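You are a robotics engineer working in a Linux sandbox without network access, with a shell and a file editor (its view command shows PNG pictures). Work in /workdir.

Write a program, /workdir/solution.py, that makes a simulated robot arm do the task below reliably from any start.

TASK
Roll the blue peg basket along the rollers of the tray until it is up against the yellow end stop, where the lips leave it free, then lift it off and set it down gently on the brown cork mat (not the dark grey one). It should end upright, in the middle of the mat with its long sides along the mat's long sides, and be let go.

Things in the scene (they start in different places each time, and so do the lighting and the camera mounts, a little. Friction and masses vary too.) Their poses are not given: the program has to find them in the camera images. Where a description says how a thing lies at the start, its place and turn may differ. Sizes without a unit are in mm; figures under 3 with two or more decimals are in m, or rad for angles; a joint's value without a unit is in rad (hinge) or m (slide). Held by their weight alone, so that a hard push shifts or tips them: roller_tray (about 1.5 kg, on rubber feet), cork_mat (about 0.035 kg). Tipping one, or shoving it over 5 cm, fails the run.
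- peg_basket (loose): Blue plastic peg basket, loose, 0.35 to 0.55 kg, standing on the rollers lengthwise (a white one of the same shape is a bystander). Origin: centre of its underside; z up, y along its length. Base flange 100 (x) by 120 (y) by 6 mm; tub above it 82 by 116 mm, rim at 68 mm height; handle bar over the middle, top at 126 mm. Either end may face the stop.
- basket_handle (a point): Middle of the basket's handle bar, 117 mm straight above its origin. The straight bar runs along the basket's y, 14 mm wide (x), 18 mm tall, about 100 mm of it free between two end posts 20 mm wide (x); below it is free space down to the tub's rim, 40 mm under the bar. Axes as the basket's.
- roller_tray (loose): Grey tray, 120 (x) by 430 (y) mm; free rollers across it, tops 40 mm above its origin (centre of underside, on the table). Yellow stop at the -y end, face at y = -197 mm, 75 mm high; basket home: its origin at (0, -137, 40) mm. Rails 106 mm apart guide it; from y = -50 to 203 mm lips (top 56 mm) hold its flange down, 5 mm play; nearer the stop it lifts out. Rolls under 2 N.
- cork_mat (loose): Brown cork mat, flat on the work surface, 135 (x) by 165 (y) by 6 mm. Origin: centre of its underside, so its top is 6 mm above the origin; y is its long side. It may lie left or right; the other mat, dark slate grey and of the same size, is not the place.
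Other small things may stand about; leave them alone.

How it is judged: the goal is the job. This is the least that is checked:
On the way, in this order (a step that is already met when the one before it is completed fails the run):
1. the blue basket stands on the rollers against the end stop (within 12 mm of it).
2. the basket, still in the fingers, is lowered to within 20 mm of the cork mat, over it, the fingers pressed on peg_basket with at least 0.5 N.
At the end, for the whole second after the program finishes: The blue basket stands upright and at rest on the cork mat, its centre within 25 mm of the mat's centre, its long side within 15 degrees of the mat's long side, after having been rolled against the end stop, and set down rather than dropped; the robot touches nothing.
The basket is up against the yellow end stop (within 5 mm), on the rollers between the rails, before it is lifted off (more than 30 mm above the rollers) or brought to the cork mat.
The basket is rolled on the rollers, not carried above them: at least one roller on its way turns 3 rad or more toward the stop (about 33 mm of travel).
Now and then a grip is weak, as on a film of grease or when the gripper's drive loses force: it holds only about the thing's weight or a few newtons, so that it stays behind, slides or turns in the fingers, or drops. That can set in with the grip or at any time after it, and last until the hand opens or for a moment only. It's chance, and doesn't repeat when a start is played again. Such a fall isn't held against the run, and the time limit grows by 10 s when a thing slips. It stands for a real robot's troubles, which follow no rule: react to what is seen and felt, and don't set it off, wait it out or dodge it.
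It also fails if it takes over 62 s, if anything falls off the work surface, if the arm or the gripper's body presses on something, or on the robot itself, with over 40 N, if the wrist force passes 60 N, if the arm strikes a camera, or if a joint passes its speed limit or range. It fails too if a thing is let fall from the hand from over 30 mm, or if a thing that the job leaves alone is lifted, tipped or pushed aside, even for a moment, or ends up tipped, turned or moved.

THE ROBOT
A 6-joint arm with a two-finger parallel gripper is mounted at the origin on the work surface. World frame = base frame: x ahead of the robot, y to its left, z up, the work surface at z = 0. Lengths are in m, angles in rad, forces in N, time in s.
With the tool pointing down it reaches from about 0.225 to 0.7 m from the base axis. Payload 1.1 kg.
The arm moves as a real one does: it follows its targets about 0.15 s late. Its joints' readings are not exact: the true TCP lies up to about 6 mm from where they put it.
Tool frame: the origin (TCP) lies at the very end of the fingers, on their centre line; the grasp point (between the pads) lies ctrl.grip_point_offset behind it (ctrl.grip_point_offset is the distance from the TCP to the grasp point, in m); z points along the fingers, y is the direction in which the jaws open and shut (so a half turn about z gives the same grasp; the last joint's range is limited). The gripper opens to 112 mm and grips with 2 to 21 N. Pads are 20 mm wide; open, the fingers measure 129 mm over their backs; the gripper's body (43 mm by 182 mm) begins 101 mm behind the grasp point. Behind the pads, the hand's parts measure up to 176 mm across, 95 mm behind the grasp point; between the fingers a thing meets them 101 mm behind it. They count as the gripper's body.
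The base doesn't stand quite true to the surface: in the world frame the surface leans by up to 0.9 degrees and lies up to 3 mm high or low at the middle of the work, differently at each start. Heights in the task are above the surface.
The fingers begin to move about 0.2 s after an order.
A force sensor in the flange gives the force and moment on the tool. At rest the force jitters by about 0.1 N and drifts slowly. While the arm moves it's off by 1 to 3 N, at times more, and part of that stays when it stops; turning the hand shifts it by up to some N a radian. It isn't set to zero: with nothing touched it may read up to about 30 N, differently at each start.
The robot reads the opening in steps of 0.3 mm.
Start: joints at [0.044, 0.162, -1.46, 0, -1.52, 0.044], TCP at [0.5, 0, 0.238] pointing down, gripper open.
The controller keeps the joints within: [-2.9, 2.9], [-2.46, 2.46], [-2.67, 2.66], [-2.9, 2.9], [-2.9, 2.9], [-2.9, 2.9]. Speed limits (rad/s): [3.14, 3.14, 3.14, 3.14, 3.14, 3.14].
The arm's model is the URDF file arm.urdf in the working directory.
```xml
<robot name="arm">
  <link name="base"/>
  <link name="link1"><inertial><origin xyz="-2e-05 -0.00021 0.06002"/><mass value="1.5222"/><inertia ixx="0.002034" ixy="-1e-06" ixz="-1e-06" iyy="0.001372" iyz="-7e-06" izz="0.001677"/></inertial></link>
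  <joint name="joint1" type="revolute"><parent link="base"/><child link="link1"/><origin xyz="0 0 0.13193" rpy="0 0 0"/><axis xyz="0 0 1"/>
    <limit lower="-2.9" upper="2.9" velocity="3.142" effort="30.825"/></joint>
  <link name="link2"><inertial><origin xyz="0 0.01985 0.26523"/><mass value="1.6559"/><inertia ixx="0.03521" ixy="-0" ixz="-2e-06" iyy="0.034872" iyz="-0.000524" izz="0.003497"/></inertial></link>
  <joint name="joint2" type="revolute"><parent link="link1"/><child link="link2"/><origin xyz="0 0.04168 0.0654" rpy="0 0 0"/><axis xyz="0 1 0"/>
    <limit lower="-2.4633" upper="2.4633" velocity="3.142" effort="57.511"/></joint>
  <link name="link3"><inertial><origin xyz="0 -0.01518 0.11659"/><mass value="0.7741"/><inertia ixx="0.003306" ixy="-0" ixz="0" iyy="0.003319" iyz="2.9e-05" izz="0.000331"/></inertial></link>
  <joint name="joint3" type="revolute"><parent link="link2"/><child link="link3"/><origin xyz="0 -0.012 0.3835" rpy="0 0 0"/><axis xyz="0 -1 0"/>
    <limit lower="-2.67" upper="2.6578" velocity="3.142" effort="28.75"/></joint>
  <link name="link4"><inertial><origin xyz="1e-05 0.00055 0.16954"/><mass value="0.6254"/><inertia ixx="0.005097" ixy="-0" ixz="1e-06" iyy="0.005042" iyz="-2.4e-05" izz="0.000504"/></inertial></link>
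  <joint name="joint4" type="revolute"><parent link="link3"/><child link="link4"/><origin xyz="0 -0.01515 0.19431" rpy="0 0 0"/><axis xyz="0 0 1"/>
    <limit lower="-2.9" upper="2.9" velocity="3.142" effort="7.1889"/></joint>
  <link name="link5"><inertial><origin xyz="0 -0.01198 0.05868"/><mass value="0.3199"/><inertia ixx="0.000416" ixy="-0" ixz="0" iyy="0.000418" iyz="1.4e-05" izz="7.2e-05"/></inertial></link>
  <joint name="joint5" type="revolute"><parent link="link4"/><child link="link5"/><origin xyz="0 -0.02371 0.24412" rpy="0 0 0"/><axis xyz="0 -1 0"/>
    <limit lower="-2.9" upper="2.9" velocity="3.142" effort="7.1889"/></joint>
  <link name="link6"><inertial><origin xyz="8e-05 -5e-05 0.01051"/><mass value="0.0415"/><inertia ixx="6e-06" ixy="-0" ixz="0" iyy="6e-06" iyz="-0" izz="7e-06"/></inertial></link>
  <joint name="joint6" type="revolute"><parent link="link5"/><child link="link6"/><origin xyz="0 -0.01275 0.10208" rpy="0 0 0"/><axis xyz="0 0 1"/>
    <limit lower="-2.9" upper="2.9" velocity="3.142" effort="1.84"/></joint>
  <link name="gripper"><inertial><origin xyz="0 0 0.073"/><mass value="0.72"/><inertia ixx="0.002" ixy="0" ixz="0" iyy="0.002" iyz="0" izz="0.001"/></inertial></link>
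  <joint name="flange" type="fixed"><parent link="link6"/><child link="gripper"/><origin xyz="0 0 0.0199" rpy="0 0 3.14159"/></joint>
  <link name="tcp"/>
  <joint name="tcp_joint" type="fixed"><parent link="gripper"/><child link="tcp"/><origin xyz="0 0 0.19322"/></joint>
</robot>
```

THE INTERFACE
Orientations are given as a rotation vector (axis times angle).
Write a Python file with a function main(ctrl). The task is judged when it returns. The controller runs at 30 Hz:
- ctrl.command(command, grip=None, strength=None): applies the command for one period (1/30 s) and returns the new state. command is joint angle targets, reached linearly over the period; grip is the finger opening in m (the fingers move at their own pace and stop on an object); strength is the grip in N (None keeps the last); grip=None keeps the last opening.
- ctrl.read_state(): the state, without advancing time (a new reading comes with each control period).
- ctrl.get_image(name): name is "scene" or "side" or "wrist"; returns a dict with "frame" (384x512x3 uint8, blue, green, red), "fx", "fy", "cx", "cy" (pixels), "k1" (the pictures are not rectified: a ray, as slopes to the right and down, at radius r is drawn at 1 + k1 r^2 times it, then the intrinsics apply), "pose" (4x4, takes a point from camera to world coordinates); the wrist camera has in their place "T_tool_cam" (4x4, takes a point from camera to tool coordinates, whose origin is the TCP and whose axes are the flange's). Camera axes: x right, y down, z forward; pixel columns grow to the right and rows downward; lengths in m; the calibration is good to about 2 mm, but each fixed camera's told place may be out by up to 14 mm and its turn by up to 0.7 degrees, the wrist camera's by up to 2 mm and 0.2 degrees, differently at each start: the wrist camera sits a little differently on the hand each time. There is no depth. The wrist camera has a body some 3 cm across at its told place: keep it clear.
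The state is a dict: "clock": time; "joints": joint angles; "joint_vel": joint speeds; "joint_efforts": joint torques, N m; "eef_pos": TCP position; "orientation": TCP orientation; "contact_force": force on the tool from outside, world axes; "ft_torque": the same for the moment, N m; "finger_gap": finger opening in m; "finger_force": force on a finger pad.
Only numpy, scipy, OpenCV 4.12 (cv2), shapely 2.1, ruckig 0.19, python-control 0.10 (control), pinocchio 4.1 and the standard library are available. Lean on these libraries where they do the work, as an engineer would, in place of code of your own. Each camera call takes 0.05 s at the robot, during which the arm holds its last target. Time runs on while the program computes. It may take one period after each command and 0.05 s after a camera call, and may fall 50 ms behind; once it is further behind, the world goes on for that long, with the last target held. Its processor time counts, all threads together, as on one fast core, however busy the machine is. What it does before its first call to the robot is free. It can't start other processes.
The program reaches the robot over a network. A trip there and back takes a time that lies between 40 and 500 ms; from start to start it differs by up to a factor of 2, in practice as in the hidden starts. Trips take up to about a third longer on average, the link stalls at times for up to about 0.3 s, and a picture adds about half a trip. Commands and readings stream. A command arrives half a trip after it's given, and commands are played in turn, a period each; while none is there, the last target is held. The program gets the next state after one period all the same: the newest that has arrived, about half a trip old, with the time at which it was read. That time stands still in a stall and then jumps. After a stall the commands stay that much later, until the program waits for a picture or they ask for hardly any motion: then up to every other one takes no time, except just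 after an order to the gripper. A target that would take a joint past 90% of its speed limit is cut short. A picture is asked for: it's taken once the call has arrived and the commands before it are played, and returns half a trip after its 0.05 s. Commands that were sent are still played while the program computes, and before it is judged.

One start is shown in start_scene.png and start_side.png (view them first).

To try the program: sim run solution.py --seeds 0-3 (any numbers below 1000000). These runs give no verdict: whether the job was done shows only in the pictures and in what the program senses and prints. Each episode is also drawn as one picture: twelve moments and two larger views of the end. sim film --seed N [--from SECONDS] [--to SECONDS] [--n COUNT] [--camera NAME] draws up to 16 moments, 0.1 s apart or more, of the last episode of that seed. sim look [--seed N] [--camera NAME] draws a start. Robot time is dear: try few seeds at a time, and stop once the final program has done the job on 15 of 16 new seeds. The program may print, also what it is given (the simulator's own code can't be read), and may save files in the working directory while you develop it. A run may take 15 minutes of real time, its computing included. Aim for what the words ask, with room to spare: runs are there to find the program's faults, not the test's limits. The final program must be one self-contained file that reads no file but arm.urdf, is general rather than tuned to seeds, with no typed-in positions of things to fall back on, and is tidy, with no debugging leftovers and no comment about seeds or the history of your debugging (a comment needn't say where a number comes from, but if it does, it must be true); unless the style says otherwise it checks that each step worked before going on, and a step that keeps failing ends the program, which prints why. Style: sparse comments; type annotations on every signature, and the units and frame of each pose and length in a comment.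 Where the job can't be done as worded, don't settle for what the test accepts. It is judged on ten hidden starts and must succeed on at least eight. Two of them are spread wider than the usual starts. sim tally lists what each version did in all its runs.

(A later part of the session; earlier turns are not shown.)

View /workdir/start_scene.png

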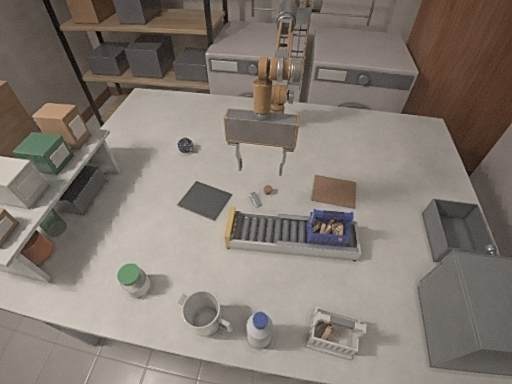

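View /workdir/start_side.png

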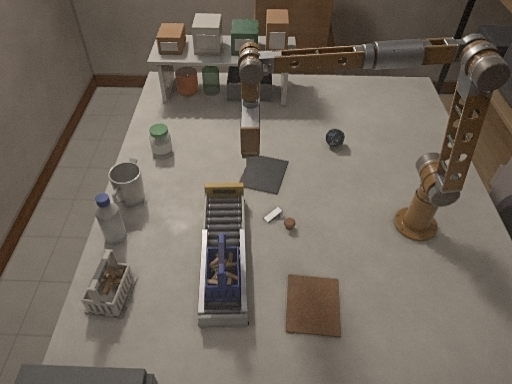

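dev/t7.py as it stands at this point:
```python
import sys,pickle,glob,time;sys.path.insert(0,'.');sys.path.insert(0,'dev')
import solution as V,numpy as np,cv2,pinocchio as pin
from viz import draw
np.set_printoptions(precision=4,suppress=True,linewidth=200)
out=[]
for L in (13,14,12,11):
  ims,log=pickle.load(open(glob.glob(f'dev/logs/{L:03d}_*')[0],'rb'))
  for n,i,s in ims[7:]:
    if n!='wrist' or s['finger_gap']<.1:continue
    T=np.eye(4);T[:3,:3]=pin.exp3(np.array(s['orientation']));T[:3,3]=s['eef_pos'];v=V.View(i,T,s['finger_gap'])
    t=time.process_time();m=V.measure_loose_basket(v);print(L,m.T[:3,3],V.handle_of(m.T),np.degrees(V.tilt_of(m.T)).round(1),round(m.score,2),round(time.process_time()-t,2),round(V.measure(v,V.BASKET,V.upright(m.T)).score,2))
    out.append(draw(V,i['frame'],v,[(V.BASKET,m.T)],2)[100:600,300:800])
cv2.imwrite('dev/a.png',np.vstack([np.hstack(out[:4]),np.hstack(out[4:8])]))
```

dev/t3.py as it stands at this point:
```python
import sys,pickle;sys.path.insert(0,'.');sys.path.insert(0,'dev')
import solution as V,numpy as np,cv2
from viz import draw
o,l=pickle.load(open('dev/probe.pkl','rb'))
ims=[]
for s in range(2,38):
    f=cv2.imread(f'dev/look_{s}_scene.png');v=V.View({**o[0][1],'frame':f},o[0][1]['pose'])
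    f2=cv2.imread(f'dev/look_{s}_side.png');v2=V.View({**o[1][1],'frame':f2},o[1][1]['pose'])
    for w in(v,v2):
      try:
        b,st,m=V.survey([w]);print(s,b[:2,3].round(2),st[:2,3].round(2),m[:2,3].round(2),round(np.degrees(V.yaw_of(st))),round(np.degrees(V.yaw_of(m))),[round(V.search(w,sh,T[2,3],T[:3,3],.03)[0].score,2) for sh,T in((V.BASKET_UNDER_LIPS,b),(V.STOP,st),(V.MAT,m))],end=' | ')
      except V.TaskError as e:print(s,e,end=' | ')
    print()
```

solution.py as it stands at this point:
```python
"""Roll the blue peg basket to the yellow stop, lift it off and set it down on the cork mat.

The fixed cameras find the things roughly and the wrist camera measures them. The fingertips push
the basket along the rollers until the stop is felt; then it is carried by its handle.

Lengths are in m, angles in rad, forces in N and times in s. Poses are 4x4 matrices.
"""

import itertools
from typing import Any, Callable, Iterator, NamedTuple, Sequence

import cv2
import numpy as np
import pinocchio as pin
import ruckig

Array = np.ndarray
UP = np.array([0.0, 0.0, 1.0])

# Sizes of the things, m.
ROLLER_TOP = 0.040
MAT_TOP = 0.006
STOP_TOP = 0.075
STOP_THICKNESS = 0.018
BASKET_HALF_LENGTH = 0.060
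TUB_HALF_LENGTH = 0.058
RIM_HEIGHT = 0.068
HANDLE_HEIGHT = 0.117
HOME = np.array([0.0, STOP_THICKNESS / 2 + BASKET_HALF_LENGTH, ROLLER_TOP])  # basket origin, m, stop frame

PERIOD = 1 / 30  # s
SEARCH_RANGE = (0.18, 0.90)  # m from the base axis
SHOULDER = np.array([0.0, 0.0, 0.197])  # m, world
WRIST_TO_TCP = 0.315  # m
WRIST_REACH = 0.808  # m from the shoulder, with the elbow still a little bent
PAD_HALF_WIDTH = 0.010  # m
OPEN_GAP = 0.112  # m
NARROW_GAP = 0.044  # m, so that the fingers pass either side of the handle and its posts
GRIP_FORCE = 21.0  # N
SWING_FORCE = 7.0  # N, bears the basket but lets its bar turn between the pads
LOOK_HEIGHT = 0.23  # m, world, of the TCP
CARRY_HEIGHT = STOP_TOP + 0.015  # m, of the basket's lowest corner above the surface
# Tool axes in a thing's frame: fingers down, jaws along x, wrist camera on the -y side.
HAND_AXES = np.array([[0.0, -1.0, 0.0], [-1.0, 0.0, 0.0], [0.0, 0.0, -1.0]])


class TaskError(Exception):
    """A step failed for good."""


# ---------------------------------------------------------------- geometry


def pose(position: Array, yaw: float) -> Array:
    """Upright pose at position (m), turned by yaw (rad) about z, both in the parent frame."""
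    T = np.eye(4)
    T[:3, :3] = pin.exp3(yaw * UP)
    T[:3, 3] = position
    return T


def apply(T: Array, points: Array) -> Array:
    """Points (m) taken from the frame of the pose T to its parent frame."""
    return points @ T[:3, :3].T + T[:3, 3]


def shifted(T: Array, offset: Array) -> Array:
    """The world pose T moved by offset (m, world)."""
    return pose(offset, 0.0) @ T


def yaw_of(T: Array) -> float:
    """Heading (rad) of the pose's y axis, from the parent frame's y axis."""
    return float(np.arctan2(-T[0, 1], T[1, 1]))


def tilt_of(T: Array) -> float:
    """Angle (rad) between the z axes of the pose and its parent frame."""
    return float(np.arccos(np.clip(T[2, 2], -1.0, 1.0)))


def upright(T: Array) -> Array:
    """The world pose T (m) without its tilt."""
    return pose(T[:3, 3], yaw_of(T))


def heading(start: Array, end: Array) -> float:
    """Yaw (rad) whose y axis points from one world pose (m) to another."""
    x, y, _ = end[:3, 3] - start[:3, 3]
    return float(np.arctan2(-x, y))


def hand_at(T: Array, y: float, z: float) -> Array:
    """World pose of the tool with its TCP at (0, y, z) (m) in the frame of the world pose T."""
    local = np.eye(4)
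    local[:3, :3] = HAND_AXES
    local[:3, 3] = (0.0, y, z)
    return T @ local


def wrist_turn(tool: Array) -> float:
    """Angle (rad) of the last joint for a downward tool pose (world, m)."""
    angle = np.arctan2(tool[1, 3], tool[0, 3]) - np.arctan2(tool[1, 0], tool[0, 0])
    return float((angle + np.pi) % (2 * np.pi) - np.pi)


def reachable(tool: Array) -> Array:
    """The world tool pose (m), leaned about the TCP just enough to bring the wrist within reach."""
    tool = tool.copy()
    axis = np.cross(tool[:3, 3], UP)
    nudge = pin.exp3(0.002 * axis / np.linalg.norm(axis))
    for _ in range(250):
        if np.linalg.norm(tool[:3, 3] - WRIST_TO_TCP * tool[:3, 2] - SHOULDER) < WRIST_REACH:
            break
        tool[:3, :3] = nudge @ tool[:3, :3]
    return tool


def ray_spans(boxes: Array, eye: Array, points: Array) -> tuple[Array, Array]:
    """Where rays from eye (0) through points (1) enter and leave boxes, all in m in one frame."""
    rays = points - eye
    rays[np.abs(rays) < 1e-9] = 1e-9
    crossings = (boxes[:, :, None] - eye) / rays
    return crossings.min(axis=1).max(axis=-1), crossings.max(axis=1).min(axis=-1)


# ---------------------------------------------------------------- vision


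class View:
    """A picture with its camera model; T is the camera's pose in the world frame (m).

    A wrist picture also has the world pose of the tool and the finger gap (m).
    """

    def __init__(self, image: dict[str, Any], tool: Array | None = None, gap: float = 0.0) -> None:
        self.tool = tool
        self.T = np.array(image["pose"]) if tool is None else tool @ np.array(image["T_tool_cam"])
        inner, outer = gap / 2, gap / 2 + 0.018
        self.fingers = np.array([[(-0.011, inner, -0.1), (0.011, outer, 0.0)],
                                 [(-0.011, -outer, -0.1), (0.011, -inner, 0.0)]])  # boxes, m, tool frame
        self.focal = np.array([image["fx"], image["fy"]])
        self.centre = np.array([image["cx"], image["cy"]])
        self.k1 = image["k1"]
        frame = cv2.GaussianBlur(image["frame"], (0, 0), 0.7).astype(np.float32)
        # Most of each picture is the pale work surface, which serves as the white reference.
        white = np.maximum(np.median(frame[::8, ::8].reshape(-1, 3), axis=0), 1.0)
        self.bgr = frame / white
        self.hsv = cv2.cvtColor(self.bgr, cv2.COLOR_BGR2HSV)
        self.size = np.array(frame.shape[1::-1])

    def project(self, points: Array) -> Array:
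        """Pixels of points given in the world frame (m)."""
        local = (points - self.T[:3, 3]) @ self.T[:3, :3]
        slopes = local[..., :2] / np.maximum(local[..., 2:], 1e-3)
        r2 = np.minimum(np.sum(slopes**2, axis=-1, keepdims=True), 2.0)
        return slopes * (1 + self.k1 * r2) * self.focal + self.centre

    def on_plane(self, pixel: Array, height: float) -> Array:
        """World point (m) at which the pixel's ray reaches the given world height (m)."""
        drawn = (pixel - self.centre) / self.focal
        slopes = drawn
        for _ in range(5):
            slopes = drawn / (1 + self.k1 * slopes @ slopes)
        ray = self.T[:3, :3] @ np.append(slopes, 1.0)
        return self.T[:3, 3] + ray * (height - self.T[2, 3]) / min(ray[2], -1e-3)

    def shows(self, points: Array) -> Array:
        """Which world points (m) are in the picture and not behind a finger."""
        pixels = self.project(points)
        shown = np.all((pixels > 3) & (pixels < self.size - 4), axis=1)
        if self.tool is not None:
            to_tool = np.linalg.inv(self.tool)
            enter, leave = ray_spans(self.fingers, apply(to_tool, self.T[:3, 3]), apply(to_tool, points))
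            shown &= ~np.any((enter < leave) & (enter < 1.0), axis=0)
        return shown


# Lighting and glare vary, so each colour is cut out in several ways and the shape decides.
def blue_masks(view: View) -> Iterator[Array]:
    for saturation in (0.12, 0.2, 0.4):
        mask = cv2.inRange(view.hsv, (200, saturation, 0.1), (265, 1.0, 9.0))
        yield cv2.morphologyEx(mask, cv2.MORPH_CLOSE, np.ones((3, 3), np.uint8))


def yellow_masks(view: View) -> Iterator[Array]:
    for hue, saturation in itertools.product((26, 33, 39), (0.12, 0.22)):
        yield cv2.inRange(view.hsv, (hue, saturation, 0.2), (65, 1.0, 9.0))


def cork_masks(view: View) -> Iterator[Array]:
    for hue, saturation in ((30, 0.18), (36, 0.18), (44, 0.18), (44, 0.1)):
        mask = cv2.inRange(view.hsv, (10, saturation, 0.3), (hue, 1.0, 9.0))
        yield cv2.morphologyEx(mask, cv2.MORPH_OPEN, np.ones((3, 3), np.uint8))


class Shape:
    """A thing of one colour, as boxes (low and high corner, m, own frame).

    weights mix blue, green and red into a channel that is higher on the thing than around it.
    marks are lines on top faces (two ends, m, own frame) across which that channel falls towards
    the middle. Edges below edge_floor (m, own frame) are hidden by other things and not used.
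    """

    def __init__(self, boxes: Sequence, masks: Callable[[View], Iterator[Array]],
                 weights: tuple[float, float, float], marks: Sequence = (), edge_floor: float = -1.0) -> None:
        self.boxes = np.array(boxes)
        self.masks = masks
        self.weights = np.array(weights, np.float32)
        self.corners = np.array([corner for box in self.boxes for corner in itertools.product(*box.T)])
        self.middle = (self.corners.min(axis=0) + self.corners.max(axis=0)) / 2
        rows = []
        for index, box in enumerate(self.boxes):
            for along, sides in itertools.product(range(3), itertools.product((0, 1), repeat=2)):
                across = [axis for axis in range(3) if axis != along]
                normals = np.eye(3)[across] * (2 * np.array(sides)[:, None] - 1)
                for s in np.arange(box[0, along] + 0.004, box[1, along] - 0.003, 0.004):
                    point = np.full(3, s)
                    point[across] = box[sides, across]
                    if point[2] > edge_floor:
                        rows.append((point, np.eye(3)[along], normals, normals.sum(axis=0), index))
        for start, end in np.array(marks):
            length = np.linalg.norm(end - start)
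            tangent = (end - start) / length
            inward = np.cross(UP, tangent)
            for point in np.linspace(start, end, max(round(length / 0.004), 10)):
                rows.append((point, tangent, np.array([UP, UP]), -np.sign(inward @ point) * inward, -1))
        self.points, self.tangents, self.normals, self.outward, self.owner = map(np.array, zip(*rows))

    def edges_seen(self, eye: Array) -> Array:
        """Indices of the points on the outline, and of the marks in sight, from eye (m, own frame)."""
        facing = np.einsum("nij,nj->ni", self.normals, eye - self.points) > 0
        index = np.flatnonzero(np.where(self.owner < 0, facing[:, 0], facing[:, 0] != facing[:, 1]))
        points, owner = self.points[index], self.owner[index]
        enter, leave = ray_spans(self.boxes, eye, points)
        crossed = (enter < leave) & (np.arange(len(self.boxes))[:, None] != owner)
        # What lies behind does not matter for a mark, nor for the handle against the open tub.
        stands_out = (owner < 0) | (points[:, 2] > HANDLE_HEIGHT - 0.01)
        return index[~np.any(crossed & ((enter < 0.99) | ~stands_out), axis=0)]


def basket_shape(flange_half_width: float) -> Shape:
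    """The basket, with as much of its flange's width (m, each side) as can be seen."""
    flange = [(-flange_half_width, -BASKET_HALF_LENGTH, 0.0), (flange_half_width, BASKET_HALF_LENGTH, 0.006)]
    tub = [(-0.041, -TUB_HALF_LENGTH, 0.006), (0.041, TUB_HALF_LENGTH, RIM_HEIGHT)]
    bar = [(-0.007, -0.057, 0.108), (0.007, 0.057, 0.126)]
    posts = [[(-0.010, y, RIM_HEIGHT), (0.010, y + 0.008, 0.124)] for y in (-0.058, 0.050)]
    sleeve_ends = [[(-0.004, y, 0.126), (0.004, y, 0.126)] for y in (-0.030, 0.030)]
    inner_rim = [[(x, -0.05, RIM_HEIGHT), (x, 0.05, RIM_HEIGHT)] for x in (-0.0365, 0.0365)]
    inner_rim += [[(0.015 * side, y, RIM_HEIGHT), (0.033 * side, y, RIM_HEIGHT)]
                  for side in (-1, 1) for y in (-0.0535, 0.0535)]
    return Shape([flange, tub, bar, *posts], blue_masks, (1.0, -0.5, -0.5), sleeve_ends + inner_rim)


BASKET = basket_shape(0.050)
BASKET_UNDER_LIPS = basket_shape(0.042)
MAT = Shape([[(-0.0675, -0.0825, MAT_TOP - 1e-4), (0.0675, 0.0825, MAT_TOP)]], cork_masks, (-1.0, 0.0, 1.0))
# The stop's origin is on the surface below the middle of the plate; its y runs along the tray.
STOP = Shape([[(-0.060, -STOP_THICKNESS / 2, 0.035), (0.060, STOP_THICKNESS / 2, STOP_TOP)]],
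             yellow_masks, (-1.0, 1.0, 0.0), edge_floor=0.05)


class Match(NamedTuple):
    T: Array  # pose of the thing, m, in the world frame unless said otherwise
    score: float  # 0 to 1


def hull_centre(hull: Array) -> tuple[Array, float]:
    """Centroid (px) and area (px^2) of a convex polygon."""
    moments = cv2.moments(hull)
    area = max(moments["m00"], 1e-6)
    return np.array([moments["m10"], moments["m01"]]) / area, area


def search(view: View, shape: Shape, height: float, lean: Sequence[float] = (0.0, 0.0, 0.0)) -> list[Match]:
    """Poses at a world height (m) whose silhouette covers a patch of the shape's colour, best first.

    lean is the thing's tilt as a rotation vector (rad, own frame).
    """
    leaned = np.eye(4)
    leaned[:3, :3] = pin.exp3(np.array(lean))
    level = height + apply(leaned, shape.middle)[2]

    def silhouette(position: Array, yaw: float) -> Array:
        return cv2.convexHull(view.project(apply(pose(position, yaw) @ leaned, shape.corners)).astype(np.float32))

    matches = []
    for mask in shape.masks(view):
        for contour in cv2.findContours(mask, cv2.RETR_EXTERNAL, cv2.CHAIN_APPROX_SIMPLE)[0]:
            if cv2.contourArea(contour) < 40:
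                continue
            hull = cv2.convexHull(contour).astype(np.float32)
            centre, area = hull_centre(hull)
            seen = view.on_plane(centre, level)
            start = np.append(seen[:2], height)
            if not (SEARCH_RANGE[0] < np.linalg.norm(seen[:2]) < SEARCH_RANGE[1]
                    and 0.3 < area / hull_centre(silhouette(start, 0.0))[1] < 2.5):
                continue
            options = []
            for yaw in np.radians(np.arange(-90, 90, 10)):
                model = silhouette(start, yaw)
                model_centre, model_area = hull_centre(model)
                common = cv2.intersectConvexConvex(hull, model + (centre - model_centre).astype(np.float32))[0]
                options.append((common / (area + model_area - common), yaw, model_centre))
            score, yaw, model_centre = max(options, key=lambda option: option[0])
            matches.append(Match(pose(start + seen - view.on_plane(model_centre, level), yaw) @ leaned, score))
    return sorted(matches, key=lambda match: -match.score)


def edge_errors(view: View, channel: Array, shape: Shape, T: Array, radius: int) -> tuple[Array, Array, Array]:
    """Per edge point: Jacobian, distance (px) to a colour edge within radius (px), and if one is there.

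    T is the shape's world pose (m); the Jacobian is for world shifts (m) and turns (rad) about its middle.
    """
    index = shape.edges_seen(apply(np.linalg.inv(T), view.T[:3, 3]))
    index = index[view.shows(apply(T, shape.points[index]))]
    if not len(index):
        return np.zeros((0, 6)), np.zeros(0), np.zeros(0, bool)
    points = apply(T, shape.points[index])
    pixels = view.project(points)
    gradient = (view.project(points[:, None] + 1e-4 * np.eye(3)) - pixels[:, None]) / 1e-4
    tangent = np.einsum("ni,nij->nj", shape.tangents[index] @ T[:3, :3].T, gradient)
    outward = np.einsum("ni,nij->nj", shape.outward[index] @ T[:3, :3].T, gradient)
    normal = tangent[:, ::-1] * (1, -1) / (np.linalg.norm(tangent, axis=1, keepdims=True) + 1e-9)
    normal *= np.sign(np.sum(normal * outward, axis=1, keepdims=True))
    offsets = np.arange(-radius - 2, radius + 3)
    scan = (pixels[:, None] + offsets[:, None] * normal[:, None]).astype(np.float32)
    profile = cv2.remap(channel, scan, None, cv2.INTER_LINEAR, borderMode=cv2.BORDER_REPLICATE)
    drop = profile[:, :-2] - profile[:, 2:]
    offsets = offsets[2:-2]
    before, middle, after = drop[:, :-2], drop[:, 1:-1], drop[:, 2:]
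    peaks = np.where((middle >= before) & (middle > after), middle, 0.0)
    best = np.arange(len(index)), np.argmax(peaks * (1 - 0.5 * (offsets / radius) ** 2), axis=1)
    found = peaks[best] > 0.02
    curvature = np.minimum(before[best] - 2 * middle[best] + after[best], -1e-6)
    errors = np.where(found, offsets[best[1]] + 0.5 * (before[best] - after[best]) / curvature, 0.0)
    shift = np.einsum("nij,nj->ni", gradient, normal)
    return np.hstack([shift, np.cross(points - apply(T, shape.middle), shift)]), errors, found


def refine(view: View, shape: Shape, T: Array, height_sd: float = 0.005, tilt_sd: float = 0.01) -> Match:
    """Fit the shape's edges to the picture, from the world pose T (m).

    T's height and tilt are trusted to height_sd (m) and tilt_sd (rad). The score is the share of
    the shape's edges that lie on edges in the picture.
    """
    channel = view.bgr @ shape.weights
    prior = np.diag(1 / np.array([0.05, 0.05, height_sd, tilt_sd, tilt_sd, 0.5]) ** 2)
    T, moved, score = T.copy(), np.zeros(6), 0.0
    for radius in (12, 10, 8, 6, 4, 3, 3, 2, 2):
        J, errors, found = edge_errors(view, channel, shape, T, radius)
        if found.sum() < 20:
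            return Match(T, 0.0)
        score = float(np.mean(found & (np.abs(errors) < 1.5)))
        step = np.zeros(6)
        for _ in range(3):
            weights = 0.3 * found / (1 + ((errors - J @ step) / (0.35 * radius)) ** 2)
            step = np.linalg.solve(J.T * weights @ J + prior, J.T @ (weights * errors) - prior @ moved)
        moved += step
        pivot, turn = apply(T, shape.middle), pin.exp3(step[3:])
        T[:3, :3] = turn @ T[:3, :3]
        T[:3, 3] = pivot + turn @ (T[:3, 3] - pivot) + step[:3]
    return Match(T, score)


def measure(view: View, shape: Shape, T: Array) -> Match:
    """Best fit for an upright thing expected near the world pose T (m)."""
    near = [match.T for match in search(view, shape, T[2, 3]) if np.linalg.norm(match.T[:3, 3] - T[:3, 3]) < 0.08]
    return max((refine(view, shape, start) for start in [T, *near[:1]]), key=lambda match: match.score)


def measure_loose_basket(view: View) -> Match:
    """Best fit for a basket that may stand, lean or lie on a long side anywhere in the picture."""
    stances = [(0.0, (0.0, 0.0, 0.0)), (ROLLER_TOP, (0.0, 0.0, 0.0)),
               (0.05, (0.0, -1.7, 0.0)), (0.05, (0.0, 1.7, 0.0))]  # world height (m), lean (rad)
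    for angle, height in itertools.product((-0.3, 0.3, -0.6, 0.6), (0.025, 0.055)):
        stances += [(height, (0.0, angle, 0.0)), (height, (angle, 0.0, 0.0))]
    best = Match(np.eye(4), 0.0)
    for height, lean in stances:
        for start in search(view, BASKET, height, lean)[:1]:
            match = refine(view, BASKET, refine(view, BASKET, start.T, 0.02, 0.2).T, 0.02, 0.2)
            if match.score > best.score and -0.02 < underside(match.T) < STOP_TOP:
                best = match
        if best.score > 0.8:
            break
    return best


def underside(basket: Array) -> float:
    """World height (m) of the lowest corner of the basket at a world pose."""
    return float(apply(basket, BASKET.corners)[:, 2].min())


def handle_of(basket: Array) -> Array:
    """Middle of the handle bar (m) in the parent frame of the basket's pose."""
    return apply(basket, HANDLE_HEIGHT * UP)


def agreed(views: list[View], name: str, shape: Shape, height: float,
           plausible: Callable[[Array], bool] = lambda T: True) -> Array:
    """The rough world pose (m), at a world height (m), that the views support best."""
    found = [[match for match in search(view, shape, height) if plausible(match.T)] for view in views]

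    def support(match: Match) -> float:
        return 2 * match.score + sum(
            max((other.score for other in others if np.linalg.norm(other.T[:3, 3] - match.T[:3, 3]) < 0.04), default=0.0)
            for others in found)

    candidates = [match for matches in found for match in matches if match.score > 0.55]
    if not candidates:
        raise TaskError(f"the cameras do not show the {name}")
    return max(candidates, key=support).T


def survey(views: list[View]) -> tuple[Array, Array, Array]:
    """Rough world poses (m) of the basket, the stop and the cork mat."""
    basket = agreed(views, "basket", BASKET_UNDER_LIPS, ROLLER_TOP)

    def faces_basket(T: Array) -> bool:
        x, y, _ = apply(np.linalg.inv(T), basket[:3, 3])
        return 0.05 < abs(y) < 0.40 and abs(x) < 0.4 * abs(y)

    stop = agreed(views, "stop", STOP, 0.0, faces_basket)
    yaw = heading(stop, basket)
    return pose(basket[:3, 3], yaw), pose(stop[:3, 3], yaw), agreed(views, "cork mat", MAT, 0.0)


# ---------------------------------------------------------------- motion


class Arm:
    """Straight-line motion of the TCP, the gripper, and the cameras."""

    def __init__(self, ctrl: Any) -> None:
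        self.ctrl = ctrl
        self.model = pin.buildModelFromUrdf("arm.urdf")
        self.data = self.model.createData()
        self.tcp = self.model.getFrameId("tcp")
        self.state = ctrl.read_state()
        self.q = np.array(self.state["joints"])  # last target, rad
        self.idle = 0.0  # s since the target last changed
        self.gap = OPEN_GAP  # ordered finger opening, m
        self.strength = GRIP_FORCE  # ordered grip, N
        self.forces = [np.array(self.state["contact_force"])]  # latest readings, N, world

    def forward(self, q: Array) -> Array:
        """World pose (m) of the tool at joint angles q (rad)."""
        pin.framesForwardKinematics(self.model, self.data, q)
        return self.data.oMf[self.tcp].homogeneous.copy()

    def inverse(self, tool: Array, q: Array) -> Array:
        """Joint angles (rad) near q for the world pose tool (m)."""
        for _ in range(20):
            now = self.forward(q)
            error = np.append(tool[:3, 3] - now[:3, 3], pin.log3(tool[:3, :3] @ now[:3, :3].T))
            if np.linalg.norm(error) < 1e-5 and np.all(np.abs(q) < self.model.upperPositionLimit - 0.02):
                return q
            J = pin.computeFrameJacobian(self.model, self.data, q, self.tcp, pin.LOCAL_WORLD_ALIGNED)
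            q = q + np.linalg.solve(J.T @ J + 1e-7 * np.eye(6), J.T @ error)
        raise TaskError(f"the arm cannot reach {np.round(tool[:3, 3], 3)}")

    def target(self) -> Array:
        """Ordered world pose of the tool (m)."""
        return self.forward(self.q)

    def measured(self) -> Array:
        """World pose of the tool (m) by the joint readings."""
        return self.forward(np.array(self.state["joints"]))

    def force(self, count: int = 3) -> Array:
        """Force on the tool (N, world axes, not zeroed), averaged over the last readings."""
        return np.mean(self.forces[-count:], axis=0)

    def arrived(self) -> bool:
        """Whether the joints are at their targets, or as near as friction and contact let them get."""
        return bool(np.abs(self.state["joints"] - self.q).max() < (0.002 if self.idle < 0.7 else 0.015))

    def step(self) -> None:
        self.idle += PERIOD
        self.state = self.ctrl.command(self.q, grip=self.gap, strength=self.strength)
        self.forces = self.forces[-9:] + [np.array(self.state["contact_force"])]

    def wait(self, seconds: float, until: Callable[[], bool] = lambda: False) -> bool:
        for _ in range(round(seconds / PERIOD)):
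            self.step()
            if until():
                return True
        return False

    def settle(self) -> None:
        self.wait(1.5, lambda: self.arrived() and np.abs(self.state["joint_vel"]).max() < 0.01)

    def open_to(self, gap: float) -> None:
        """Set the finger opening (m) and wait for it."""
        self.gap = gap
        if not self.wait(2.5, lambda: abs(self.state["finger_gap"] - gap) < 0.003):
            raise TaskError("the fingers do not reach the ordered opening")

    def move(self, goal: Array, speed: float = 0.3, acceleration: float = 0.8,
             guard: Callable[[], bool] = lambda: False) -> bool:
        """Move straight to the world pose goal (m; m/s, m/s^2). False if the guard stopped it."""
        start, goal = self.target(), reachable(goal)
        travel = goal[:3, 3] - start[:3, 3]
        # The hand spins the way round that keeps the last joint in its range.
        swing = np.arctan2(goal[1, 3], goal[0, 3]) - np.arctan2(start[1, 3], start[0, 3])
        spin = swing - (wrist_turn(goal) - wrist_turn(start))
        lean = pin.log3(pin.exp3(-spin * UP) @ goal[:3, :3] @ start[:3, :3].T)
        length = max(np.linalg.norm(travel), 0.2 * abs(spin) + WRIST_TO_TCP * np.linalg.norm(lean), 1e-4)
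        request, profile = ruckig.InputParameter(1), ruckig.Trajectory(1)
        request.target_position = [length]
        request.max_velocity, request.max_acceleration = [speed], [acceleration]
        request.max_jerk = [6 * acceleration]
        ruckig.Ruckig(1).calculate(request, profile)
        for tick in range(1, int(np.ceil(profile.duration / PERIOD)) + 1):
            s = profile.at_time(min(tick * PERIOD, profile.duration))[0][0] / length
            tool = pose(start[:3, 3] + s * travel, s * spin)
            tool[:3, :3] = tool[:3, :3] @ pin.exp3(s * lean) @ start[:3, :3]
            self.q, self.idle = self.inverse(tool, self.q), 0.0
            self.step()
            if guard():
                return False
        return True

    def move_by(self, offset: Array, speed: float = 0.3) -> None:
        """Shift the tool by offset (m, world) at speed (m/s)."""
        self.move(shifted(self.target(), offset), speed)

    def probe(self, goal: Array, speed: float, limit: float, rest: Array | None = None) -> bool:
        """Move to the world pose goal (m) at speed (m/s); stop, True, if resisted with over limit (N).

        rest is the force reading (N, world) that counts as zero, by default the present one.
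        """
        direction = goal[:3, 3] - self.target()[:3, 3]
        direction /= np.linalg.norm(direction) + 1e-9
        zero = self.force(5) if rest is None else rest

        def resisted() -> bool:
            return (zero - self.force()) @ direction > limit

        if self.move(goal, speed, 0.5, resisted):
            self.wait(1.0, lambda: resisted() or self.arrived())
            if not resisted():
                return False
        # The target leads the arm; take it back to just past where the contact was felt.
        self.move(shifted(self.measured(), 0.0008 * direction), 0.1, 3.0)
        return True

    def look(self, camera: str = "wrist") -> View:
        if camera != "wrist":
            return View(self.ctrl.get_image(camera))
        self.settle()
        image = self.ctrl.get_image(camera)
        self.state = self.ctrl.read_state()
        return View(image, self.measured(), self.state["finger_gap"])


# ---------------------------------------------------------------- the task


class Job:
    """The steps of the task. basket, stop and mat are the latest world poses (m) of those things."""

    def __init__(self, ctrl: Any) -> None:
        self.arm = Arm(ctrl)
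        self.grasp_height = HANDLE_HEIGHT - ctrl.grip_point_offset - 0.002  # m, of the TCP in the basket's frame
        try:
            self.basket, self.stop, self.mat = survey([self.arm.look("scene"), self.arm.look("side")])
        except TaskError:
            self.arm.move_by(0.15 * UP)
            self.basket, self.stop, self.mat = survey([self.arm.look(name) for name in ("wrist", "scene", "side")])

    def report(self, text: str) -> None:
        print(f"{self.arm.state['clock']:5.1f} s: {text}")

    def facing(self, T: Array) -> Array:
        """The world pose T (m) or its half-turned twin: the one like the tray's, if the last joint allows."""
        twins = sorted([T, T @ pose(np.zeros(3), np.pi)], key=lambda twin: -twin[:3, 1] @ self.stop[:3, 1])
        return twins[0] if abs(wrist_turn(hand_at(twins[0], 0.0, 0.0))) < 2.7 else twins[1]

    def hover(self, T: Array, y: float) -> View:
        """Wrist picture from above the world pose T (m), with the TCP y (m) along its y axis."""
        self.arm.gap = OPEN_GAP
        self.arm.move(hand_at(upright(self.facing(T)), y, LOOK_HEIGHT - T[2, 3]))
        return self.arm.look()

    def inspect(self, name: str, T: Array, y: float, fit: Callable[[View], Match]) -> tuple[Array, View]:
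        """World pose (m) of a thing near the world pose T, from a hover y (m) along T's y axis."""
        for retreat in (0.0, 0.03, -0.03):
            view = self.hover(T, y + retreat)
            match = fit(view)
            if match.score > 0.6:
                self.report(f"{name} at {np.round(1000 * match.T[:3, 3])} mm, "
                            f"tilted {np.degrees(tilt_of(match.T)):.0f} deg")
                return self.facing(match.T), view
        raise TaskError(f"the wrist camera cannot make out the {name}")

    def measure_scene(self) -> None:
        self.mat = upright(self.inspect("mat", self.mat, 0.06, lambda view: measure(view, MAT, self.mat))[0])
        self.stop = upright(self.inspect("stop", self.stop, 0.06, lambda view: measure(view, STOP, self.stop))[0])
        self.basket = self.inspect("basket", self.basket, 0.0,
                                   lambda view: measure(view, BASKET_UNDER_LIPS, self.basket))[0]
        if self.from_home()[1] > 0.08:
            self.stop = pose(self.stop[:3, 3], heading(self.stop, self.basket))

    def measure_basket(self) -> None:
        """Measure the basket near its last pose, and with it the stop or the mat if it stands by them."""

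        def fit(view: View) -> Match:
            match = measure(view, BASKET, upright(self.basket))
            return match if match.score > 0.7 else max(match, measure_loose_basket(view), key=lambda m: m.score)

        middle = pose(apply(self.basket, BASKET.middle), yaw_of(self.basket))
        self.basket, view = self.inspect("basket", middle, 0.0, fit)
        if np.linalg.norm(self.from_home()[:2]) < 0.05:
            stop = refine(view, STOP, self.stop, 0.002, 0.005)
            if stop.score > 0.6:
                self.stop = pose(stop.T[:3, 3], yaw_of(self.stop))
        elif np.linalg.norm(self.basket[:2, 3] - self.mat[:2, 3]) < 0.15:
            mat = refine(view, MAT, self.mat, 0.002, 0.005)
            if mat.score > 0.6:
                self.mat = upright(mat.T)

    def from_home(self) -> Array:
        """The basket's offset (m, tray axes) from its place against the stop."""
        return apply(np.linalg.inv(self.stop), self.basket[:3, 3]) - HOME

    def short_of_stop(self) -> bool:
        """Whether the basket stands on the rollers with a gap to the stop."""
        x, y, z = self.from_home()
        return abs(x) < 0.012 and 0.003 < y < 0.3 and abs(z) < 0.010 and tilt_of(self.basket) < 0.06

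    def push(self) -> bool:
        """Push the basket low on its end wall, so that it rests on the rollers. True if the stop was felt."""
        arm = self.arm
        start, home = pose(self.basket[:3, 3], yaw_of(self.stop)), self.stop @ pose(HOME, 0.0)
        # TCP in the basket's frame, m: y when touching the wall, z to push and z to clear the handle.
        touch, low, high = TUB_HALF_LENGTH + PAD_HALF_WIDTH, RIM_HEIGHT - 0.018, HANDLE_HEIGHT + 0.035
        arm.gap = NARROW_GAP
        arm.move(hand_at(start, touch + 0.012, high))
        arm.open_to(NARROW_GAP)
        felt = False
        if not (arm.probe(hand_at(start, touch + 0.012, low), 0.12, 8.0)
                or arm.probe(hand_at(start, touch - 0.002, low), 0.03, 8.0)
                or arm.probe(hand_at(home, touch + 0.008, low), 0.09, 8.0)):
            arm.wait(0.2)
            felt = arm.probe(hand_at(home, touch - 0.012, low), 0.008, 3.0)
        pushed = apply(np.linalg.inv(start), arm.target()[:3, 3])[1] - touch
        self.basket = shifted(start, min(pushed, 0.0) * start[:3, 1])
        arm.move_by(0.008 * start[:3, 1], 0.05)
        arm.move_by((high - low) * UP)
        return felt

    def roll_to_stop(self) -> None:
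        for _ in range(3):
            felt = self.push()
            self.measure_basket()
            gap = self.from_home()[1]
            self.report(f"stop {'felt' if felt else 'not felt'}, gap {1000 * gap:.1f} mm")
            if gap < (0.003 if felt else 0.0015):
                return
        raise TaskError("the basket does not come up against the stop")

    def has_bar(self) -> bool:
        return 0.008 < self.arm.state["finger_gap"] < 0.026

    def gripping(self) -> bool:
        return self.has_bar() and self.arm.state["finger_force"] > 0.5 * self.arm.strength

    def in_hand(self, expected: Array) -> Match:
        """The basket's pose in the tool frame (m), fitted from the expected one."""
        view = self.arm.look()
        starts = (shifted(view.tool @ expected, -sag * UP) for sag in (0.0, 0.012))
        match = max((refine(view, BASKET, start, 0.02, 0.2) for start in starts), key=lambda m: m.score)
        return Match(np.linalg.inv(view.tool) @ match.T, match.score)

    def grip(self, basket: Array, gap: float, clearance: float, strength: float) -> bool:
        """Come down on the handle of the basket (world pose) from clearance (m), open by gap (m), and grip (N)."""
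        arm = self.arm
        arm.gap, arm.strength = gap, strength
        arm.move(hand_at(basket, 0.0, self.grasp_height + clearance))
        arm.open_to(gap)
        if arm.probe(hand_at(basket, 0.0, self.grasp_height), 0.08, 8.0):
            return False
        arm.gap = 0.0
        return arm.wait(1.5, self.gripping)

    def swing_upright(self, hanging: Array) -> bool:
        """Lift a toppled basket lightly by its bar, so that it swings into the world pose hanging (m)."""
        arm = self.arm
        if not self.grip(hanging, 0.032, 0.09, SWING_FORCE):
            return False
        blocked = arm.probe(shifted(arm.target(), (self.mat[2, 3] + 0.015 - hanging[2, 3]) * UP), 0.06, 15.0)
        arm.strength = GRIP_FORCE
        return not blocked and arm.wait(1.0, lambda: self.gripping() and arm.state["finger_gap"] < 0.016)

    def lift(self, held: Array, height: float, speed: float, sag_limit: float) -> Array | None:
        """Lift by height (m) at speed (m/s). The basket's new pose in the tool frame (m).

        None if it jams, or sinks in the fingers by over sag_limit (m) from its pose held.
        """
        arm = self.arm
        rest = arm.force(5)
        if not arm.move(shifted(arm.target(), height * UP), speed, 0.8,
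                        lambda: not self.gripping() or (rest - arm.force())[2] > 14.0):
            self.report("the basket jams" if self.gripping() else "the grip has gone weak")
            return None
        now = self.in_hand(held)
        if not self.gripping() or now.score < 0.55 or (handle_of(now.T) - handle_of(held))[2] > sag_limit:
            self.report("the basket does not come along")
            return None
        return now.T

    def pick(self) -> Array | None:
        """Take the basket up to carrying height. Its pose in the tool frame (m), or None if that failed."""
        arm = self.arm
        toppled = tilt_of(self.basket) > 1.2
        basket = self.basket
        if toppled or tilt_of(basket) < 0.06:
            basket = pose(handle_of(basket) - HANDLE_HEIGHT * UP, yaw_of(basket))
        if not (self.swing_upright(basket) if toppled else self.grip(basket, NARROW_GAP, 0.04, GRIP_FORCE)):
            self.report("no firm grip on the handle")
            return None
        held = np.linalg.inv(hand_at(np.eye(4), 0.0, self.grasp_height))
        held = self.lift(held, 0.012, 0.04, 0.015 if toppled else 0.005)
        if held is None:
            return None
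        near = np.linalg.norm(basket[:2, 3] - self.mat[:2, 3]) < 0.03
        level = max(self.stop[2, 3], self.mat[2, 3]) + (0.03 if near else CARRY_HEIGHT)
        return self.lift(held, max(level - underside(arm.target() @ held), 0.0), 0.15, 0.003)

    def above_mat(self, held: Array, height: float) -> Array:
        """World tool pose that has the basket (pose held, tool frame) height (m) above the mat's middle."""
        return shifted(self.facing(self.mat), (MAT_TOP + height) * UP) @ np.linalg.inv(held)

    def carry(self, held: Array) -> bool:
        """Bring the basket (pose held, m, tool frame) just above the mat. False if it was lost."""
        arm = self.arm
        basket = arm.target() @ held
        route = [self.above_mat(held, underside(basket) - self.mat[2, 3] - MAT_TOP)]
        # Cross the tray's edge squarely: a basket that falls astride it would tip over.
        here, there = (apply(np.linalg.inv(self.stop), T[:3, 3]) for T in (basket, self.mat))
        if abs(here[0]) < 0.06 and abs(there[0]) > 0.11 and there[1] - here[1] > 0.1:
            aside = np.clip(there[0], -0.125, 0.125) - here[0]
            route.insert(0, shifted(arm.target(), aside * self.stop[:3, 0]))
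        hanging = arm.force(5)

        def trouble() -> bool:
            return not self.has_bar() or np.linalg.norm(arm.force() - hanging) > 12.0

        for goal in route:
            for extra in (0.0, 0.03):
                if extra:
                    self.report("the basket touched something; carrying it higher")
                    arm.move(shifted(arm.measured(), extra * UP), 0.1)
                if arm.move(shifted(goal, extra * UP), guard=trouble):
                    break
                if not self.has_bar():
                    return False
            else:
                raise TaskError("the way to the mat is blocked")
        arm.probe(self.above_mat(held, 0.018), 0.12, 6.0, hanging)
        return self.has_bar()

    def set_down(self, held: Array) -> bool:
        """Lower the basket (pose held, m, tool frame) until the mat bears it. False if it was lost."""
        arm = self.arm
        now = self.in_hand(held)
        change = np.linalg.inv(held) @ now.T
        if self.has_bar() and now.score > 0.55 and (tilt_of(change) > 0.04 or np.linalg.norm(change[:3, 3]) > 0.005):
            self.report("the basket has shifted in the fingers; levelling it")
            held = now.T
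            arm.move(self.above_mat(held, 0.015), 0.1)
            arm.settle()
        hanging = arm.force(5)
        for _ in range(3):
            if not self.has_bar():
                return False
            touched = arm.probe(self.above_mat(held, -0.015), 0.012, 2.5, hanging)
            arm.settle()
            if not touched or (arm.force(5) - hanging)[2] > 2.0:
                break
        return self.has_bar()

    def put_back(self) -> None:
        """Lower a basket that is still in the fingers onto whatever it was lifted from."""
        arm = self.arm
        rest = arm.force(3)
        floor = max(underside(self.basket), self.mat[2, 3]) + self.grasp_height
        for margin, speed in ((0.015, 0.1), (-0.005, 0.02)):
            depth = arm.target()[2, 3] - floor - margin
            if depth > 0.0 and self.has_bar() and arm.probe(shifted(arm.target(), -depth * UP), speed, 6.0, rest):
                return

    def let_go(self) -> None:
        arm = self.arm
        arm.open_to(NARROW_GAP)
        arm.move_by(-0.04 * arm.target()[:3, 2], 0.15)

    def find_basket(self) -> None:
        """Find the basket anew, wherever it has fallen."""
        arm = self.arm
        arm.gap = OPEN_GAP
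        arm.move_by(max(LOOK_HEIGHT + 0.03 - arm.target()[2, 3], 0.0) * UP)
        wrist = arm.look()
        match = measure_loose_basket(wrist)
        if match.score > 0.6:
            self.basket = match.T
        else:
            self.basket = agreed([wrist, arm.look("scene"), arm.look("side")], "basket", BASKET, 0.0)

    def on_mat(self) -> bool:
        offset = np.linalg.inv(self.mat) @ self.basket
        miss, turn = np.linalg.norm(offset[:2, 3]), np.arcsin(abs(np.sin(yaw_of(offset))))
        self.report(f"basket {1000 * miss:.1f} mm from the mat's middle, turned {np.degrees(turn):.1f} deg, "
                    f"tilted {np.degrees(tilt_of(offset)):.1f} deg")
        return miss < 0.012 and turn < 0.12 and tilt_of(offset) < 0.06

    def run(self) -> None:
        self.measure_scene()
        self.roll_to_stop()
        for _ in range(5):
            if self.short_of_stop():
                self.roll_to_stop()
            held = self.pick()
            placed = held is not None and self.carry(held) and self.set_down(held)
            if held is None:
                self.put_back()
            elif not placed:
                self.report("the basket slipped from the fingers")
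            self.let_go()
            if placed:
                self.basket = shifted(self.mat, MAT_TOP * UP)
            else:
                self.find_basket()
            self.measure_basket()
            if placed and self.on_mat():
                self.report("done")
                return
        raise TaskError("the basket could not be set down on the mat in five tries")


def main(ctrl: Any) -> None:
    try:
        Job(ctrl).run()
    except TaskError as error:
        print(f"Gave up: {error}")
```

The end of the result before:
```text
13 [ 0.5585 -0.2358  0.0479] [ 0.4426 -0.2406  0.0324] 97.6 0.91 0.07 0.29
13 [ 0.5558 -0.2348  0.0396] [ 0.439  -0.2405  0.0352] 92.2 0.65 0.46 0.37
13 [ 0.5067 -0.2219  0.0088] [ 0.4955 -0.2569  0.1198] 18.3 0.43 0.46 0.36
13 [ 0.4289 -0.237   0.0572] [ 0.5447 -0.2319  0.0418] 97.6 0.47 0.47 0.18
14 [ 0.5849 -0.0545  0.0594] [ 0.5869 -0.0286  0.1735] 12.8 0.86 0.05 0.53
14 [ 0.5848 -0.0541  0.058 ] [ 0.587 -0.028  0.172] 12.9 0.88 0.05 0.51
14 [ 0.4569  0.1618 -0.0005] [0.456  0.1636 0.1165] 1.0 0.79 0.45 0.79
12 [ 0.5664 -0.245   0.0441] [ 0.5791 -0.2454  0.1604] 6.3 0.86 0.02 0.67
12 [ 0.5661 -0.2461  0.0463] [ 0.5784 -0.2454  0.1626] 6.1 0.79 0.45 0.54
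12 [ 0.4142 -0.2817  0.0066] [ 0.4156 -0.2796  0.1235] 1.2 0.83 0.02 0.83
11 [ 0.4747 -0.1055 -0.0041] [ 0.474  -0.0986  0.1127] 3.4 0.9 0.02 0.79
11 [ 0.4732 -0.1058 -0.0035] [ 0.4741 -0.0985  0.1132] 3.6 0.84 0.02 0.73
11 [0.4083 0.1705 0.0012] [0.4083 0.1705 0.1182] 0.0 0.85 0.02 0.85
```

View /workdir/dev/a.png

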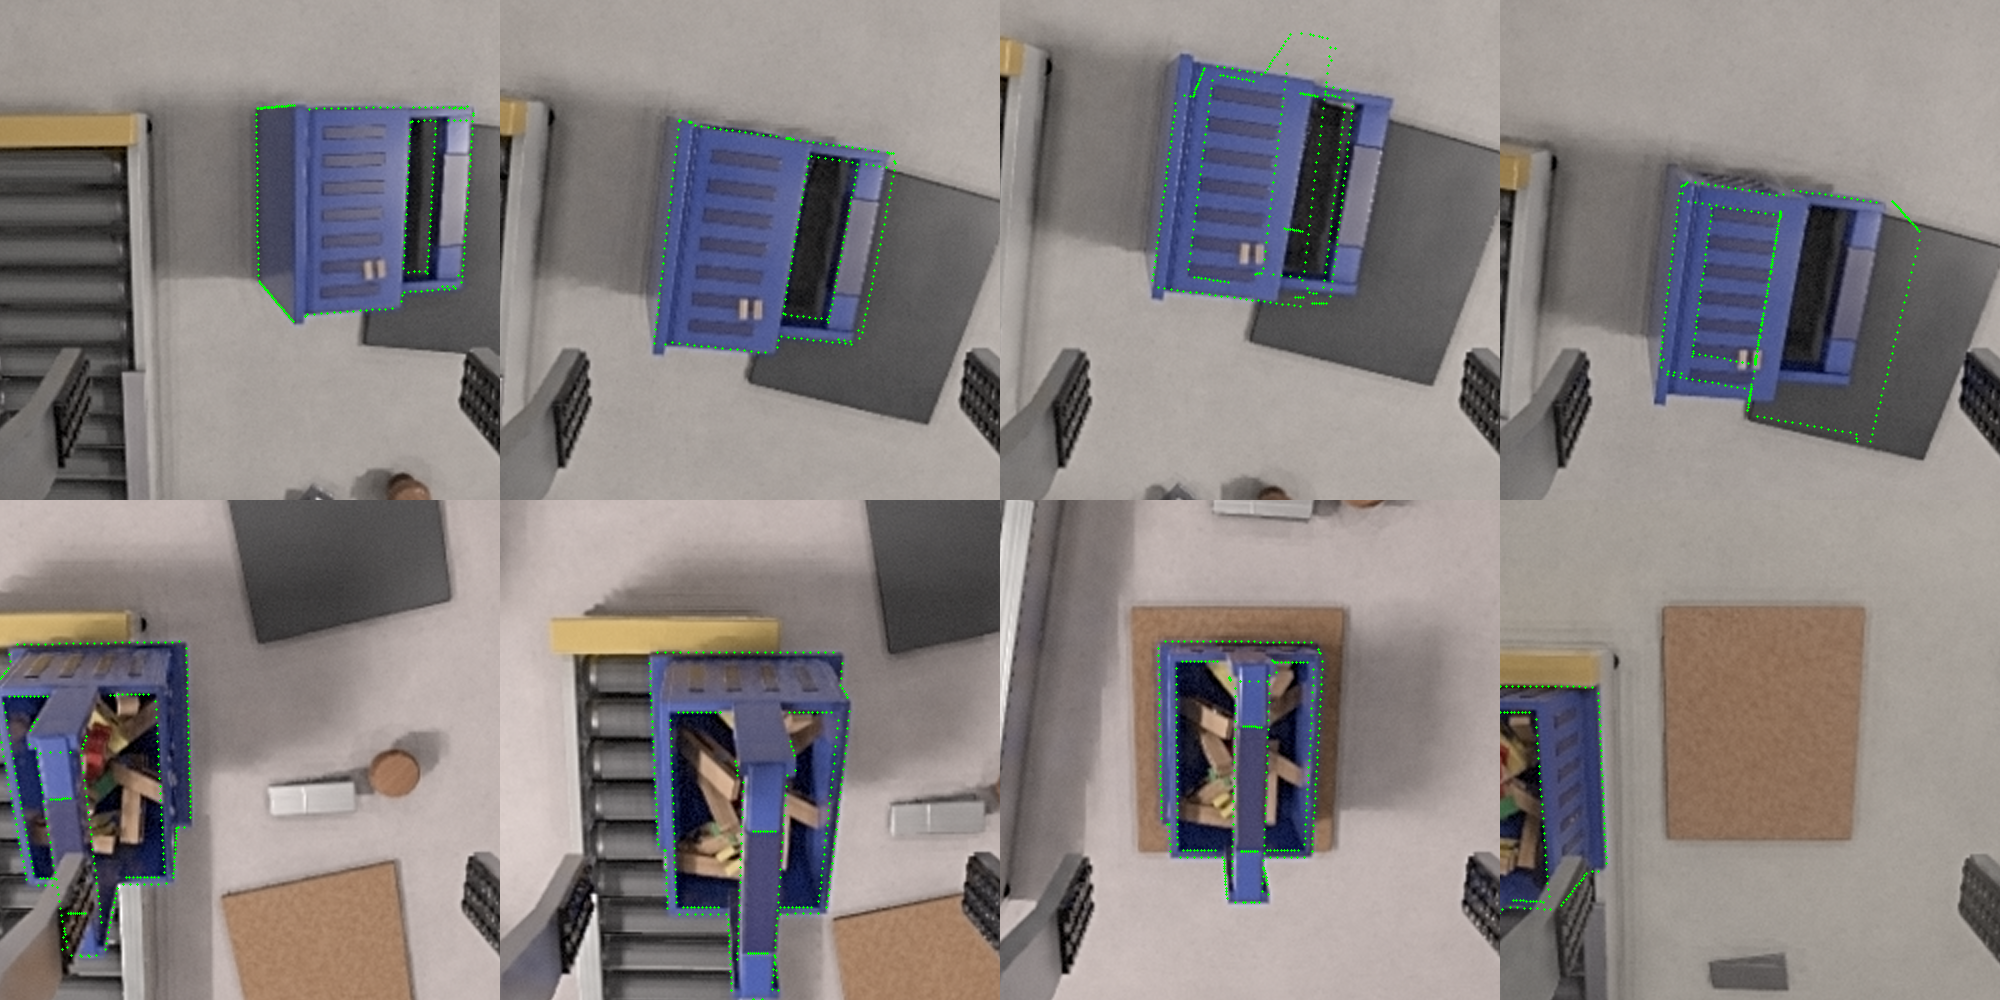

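```bash
cd /workdir; python3 - <<'E'
s=open('solution.py').read()
def rep(a,b):
    global s
    assert s.count(a)==1,(s.count(a),a)
    s=s.replace(a,b)
a=s.index("    leaned = np.eye(4)\n");b=s.index("def edge_errors")
s=s[:a]+'''    leaned = np.eye(4)
    leaned[:3, :3] = pin.exp3(np.array(lean))
    level = height + apply(leaned, shape.middle)[2]
    leaned[:3, 3] = -apply(leaned, shape.middle)

    def silhouette(middle: Array, yaw: float) -> Array:
        return cv2.convexHull(view.project(apply(pose(middle, yaw) @ leaned, shape.corners)).astype(np.float32))

    matches = []
    for mask in shape.masks(view):
        for contour in cv2.findContours(mask, cv2.RETR_EXTERNAL, cv2.CHAIN_APPROX_SIMPLE)[0]:
            if cv2.contourArea(contour) < 40:
                continue
            hull = cv2.convexHull(contour).astype(np.float32)
            centre, area = hull_centre(hull)
            seen = view.on_plane(centre, level)
            if not (SEARCH_RANGE[0] < np.linalg.norm(seen[:2]) < SEARCH_RANGE[1]
                    and 0.3 < area / hull_centre(silhouette(seen, 0.0))[1] < 2.5):
                continue
            options = []
            for yaw in np.radians(np.arange(-90, 90, 10)):
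                model = silhouette(seen, yaw)
                model_centre, model_area = hull_centre(model)
                common = cv2.intersectConvexConvex(hull, model + (centre - model_centre).astype(np.float32))[0]
                options.append((common / (area + model_area - common), yaw, model_centre))
            for index, (score, yaw, model_centre) in enumerate(options):
                if score >= max(options[index - 1][0], options[(index + 1) % len(options)][0]):
                    matches.append(Match(pose(2 * seen - view.on_plane(model_centre, level), yaw) @ leaned, score))
    return sorted(matches, key=lambda match: -match.score)


'''+s[b:]
a=s.index("    best = Match(np.eye(4), 0.0)\n");b=s.index("def underside")
s=s[:a]+'''    best = Match(np.eye(4), 0.0)
    for height, lean in stances:
        starts = {round(yaw_of(match.T), 1): match.T for match in search(view, BASKET, height, lean)[5::-1]}
        for start in starts.values():
            match = refine_freely(view, start)
            if match.score > best.score and -0.02 < underside(match.T) < STOP_TOP:
                best = match
        if best.score > 0.78:
            break
    return best


'''+s[b:]
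rep("def measure(view","""def refine_freely(view: View, basket: Array) -> Match:
    \"\"\"Fit the basket from a world pose (m) whose height and tilt are not known.\"\"\"
    return refine(view, BASKET, refine(view, BASKET, basket, 0.02, 0.2).T, 0.02, 0.2)


def measure(view""")
rep("max((refine(view, BASKET, start, 0.02, 0.2) for start in starts)","max((refine_freely(view, start) for start in starts)")
rep("""            match = measure(view, BASKET, upright(self.basket))
            return""","""            level, free = measure(view, BASKET, upright(self.basket)), refine_freely(view, self.basket)
            match = free if free.score > level.score and tilt_of(free.T) > 0.04 else level
            return""")
open('solution.py','w').write(s)
E
python3 dev/t7.py; python3 dev/t3.py > dev/t3.out; grep -c . dev/t3.out; grep "cameras" dev/t3.out
```

```text
13 [ 0.5584 -0.2358  0.0477] [ 0.4426 -0.2406  0.0322] 97.6 0.91 0.24 0.31
13 [ 0.5558 -0.2348  0.0393] [ 0.439  -0.2405  0.0348] 92.2 0.65 1.36 0.37
13 [ 0.4973 -0.2877  0.0562] [ 0.4966 -0.1757  0.0225] 106.7 0.56 1.37 0.25
13 [ 0.4971 -0.2788  0.0356] [ 0.4942 -0.1632  0.0179] 98.7 0.53 1.4 0.23
14 [ 0.5849 -0.0545  0.0594] [ 0.5869 -0.0286  0.1735] 12.8 0.86 0.12 0.53
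14 [ 0.5848 -0.0541  0.058 ] [ 0.587 -0.028  0.172] 12.9 0.88 0.13 0.51
14 [ 0.4569  0.1618 -0.0005] [0.456  0.1636 0.1165] 1.0 0.79 0.03 0.79
12 [ 0.5664 -0.245   0.0441] [ 0.5791 -0.2454  0.1604] 6.3 0.86 0.06 0.67
12 [ 0.5661 -0.2462  0.0463] [ 0.5784 -0.2454  0.1626] 6.0 0.79 0.06 0.54
12 [ 0.4142 -0.2817  0.0066] [ 0.4156 -0.2796  0.1235] 1.2 0.83 0.06 0.83
11 [ 0.4747 -0.1055 -0.0041] [ 0.474  -0.0986  0.1127] 3.4 0.9 0.1 0.79
11 [ 0.4732 -0.1058 -0.0035] [ 0.4741 -0.0985  0.1132] 3.6 0.84 0.03 0.73
11 [0.4083 0.1705 0.0012] [0.4083 0.1705 0.1182] 0.0 0.85 0.03 0.85
0
Traceback (most recent call last):
  File "/workdir/dev/t3.py", line 7, in <module>
    f=cv2.imread(f'dev/look_{s}_scene.png');v=V.View({**o[0][1],'frame':f},o[0][1]['pose'])
                                              ~~~~~~^^^^^^^^^^^^^^^^^^^^^^^^^^^^^^^^^^^^^^^
  File "/workdir/solution.py", line 138, in __init__
    self.T = np.array(image["pose"]) if tool is None else tool @ np.array(image["T_tool_cam"])
                                                                          ~~~~~^^^^^^^^^^^^^^
KeyError: 'T_tool_cam'
```

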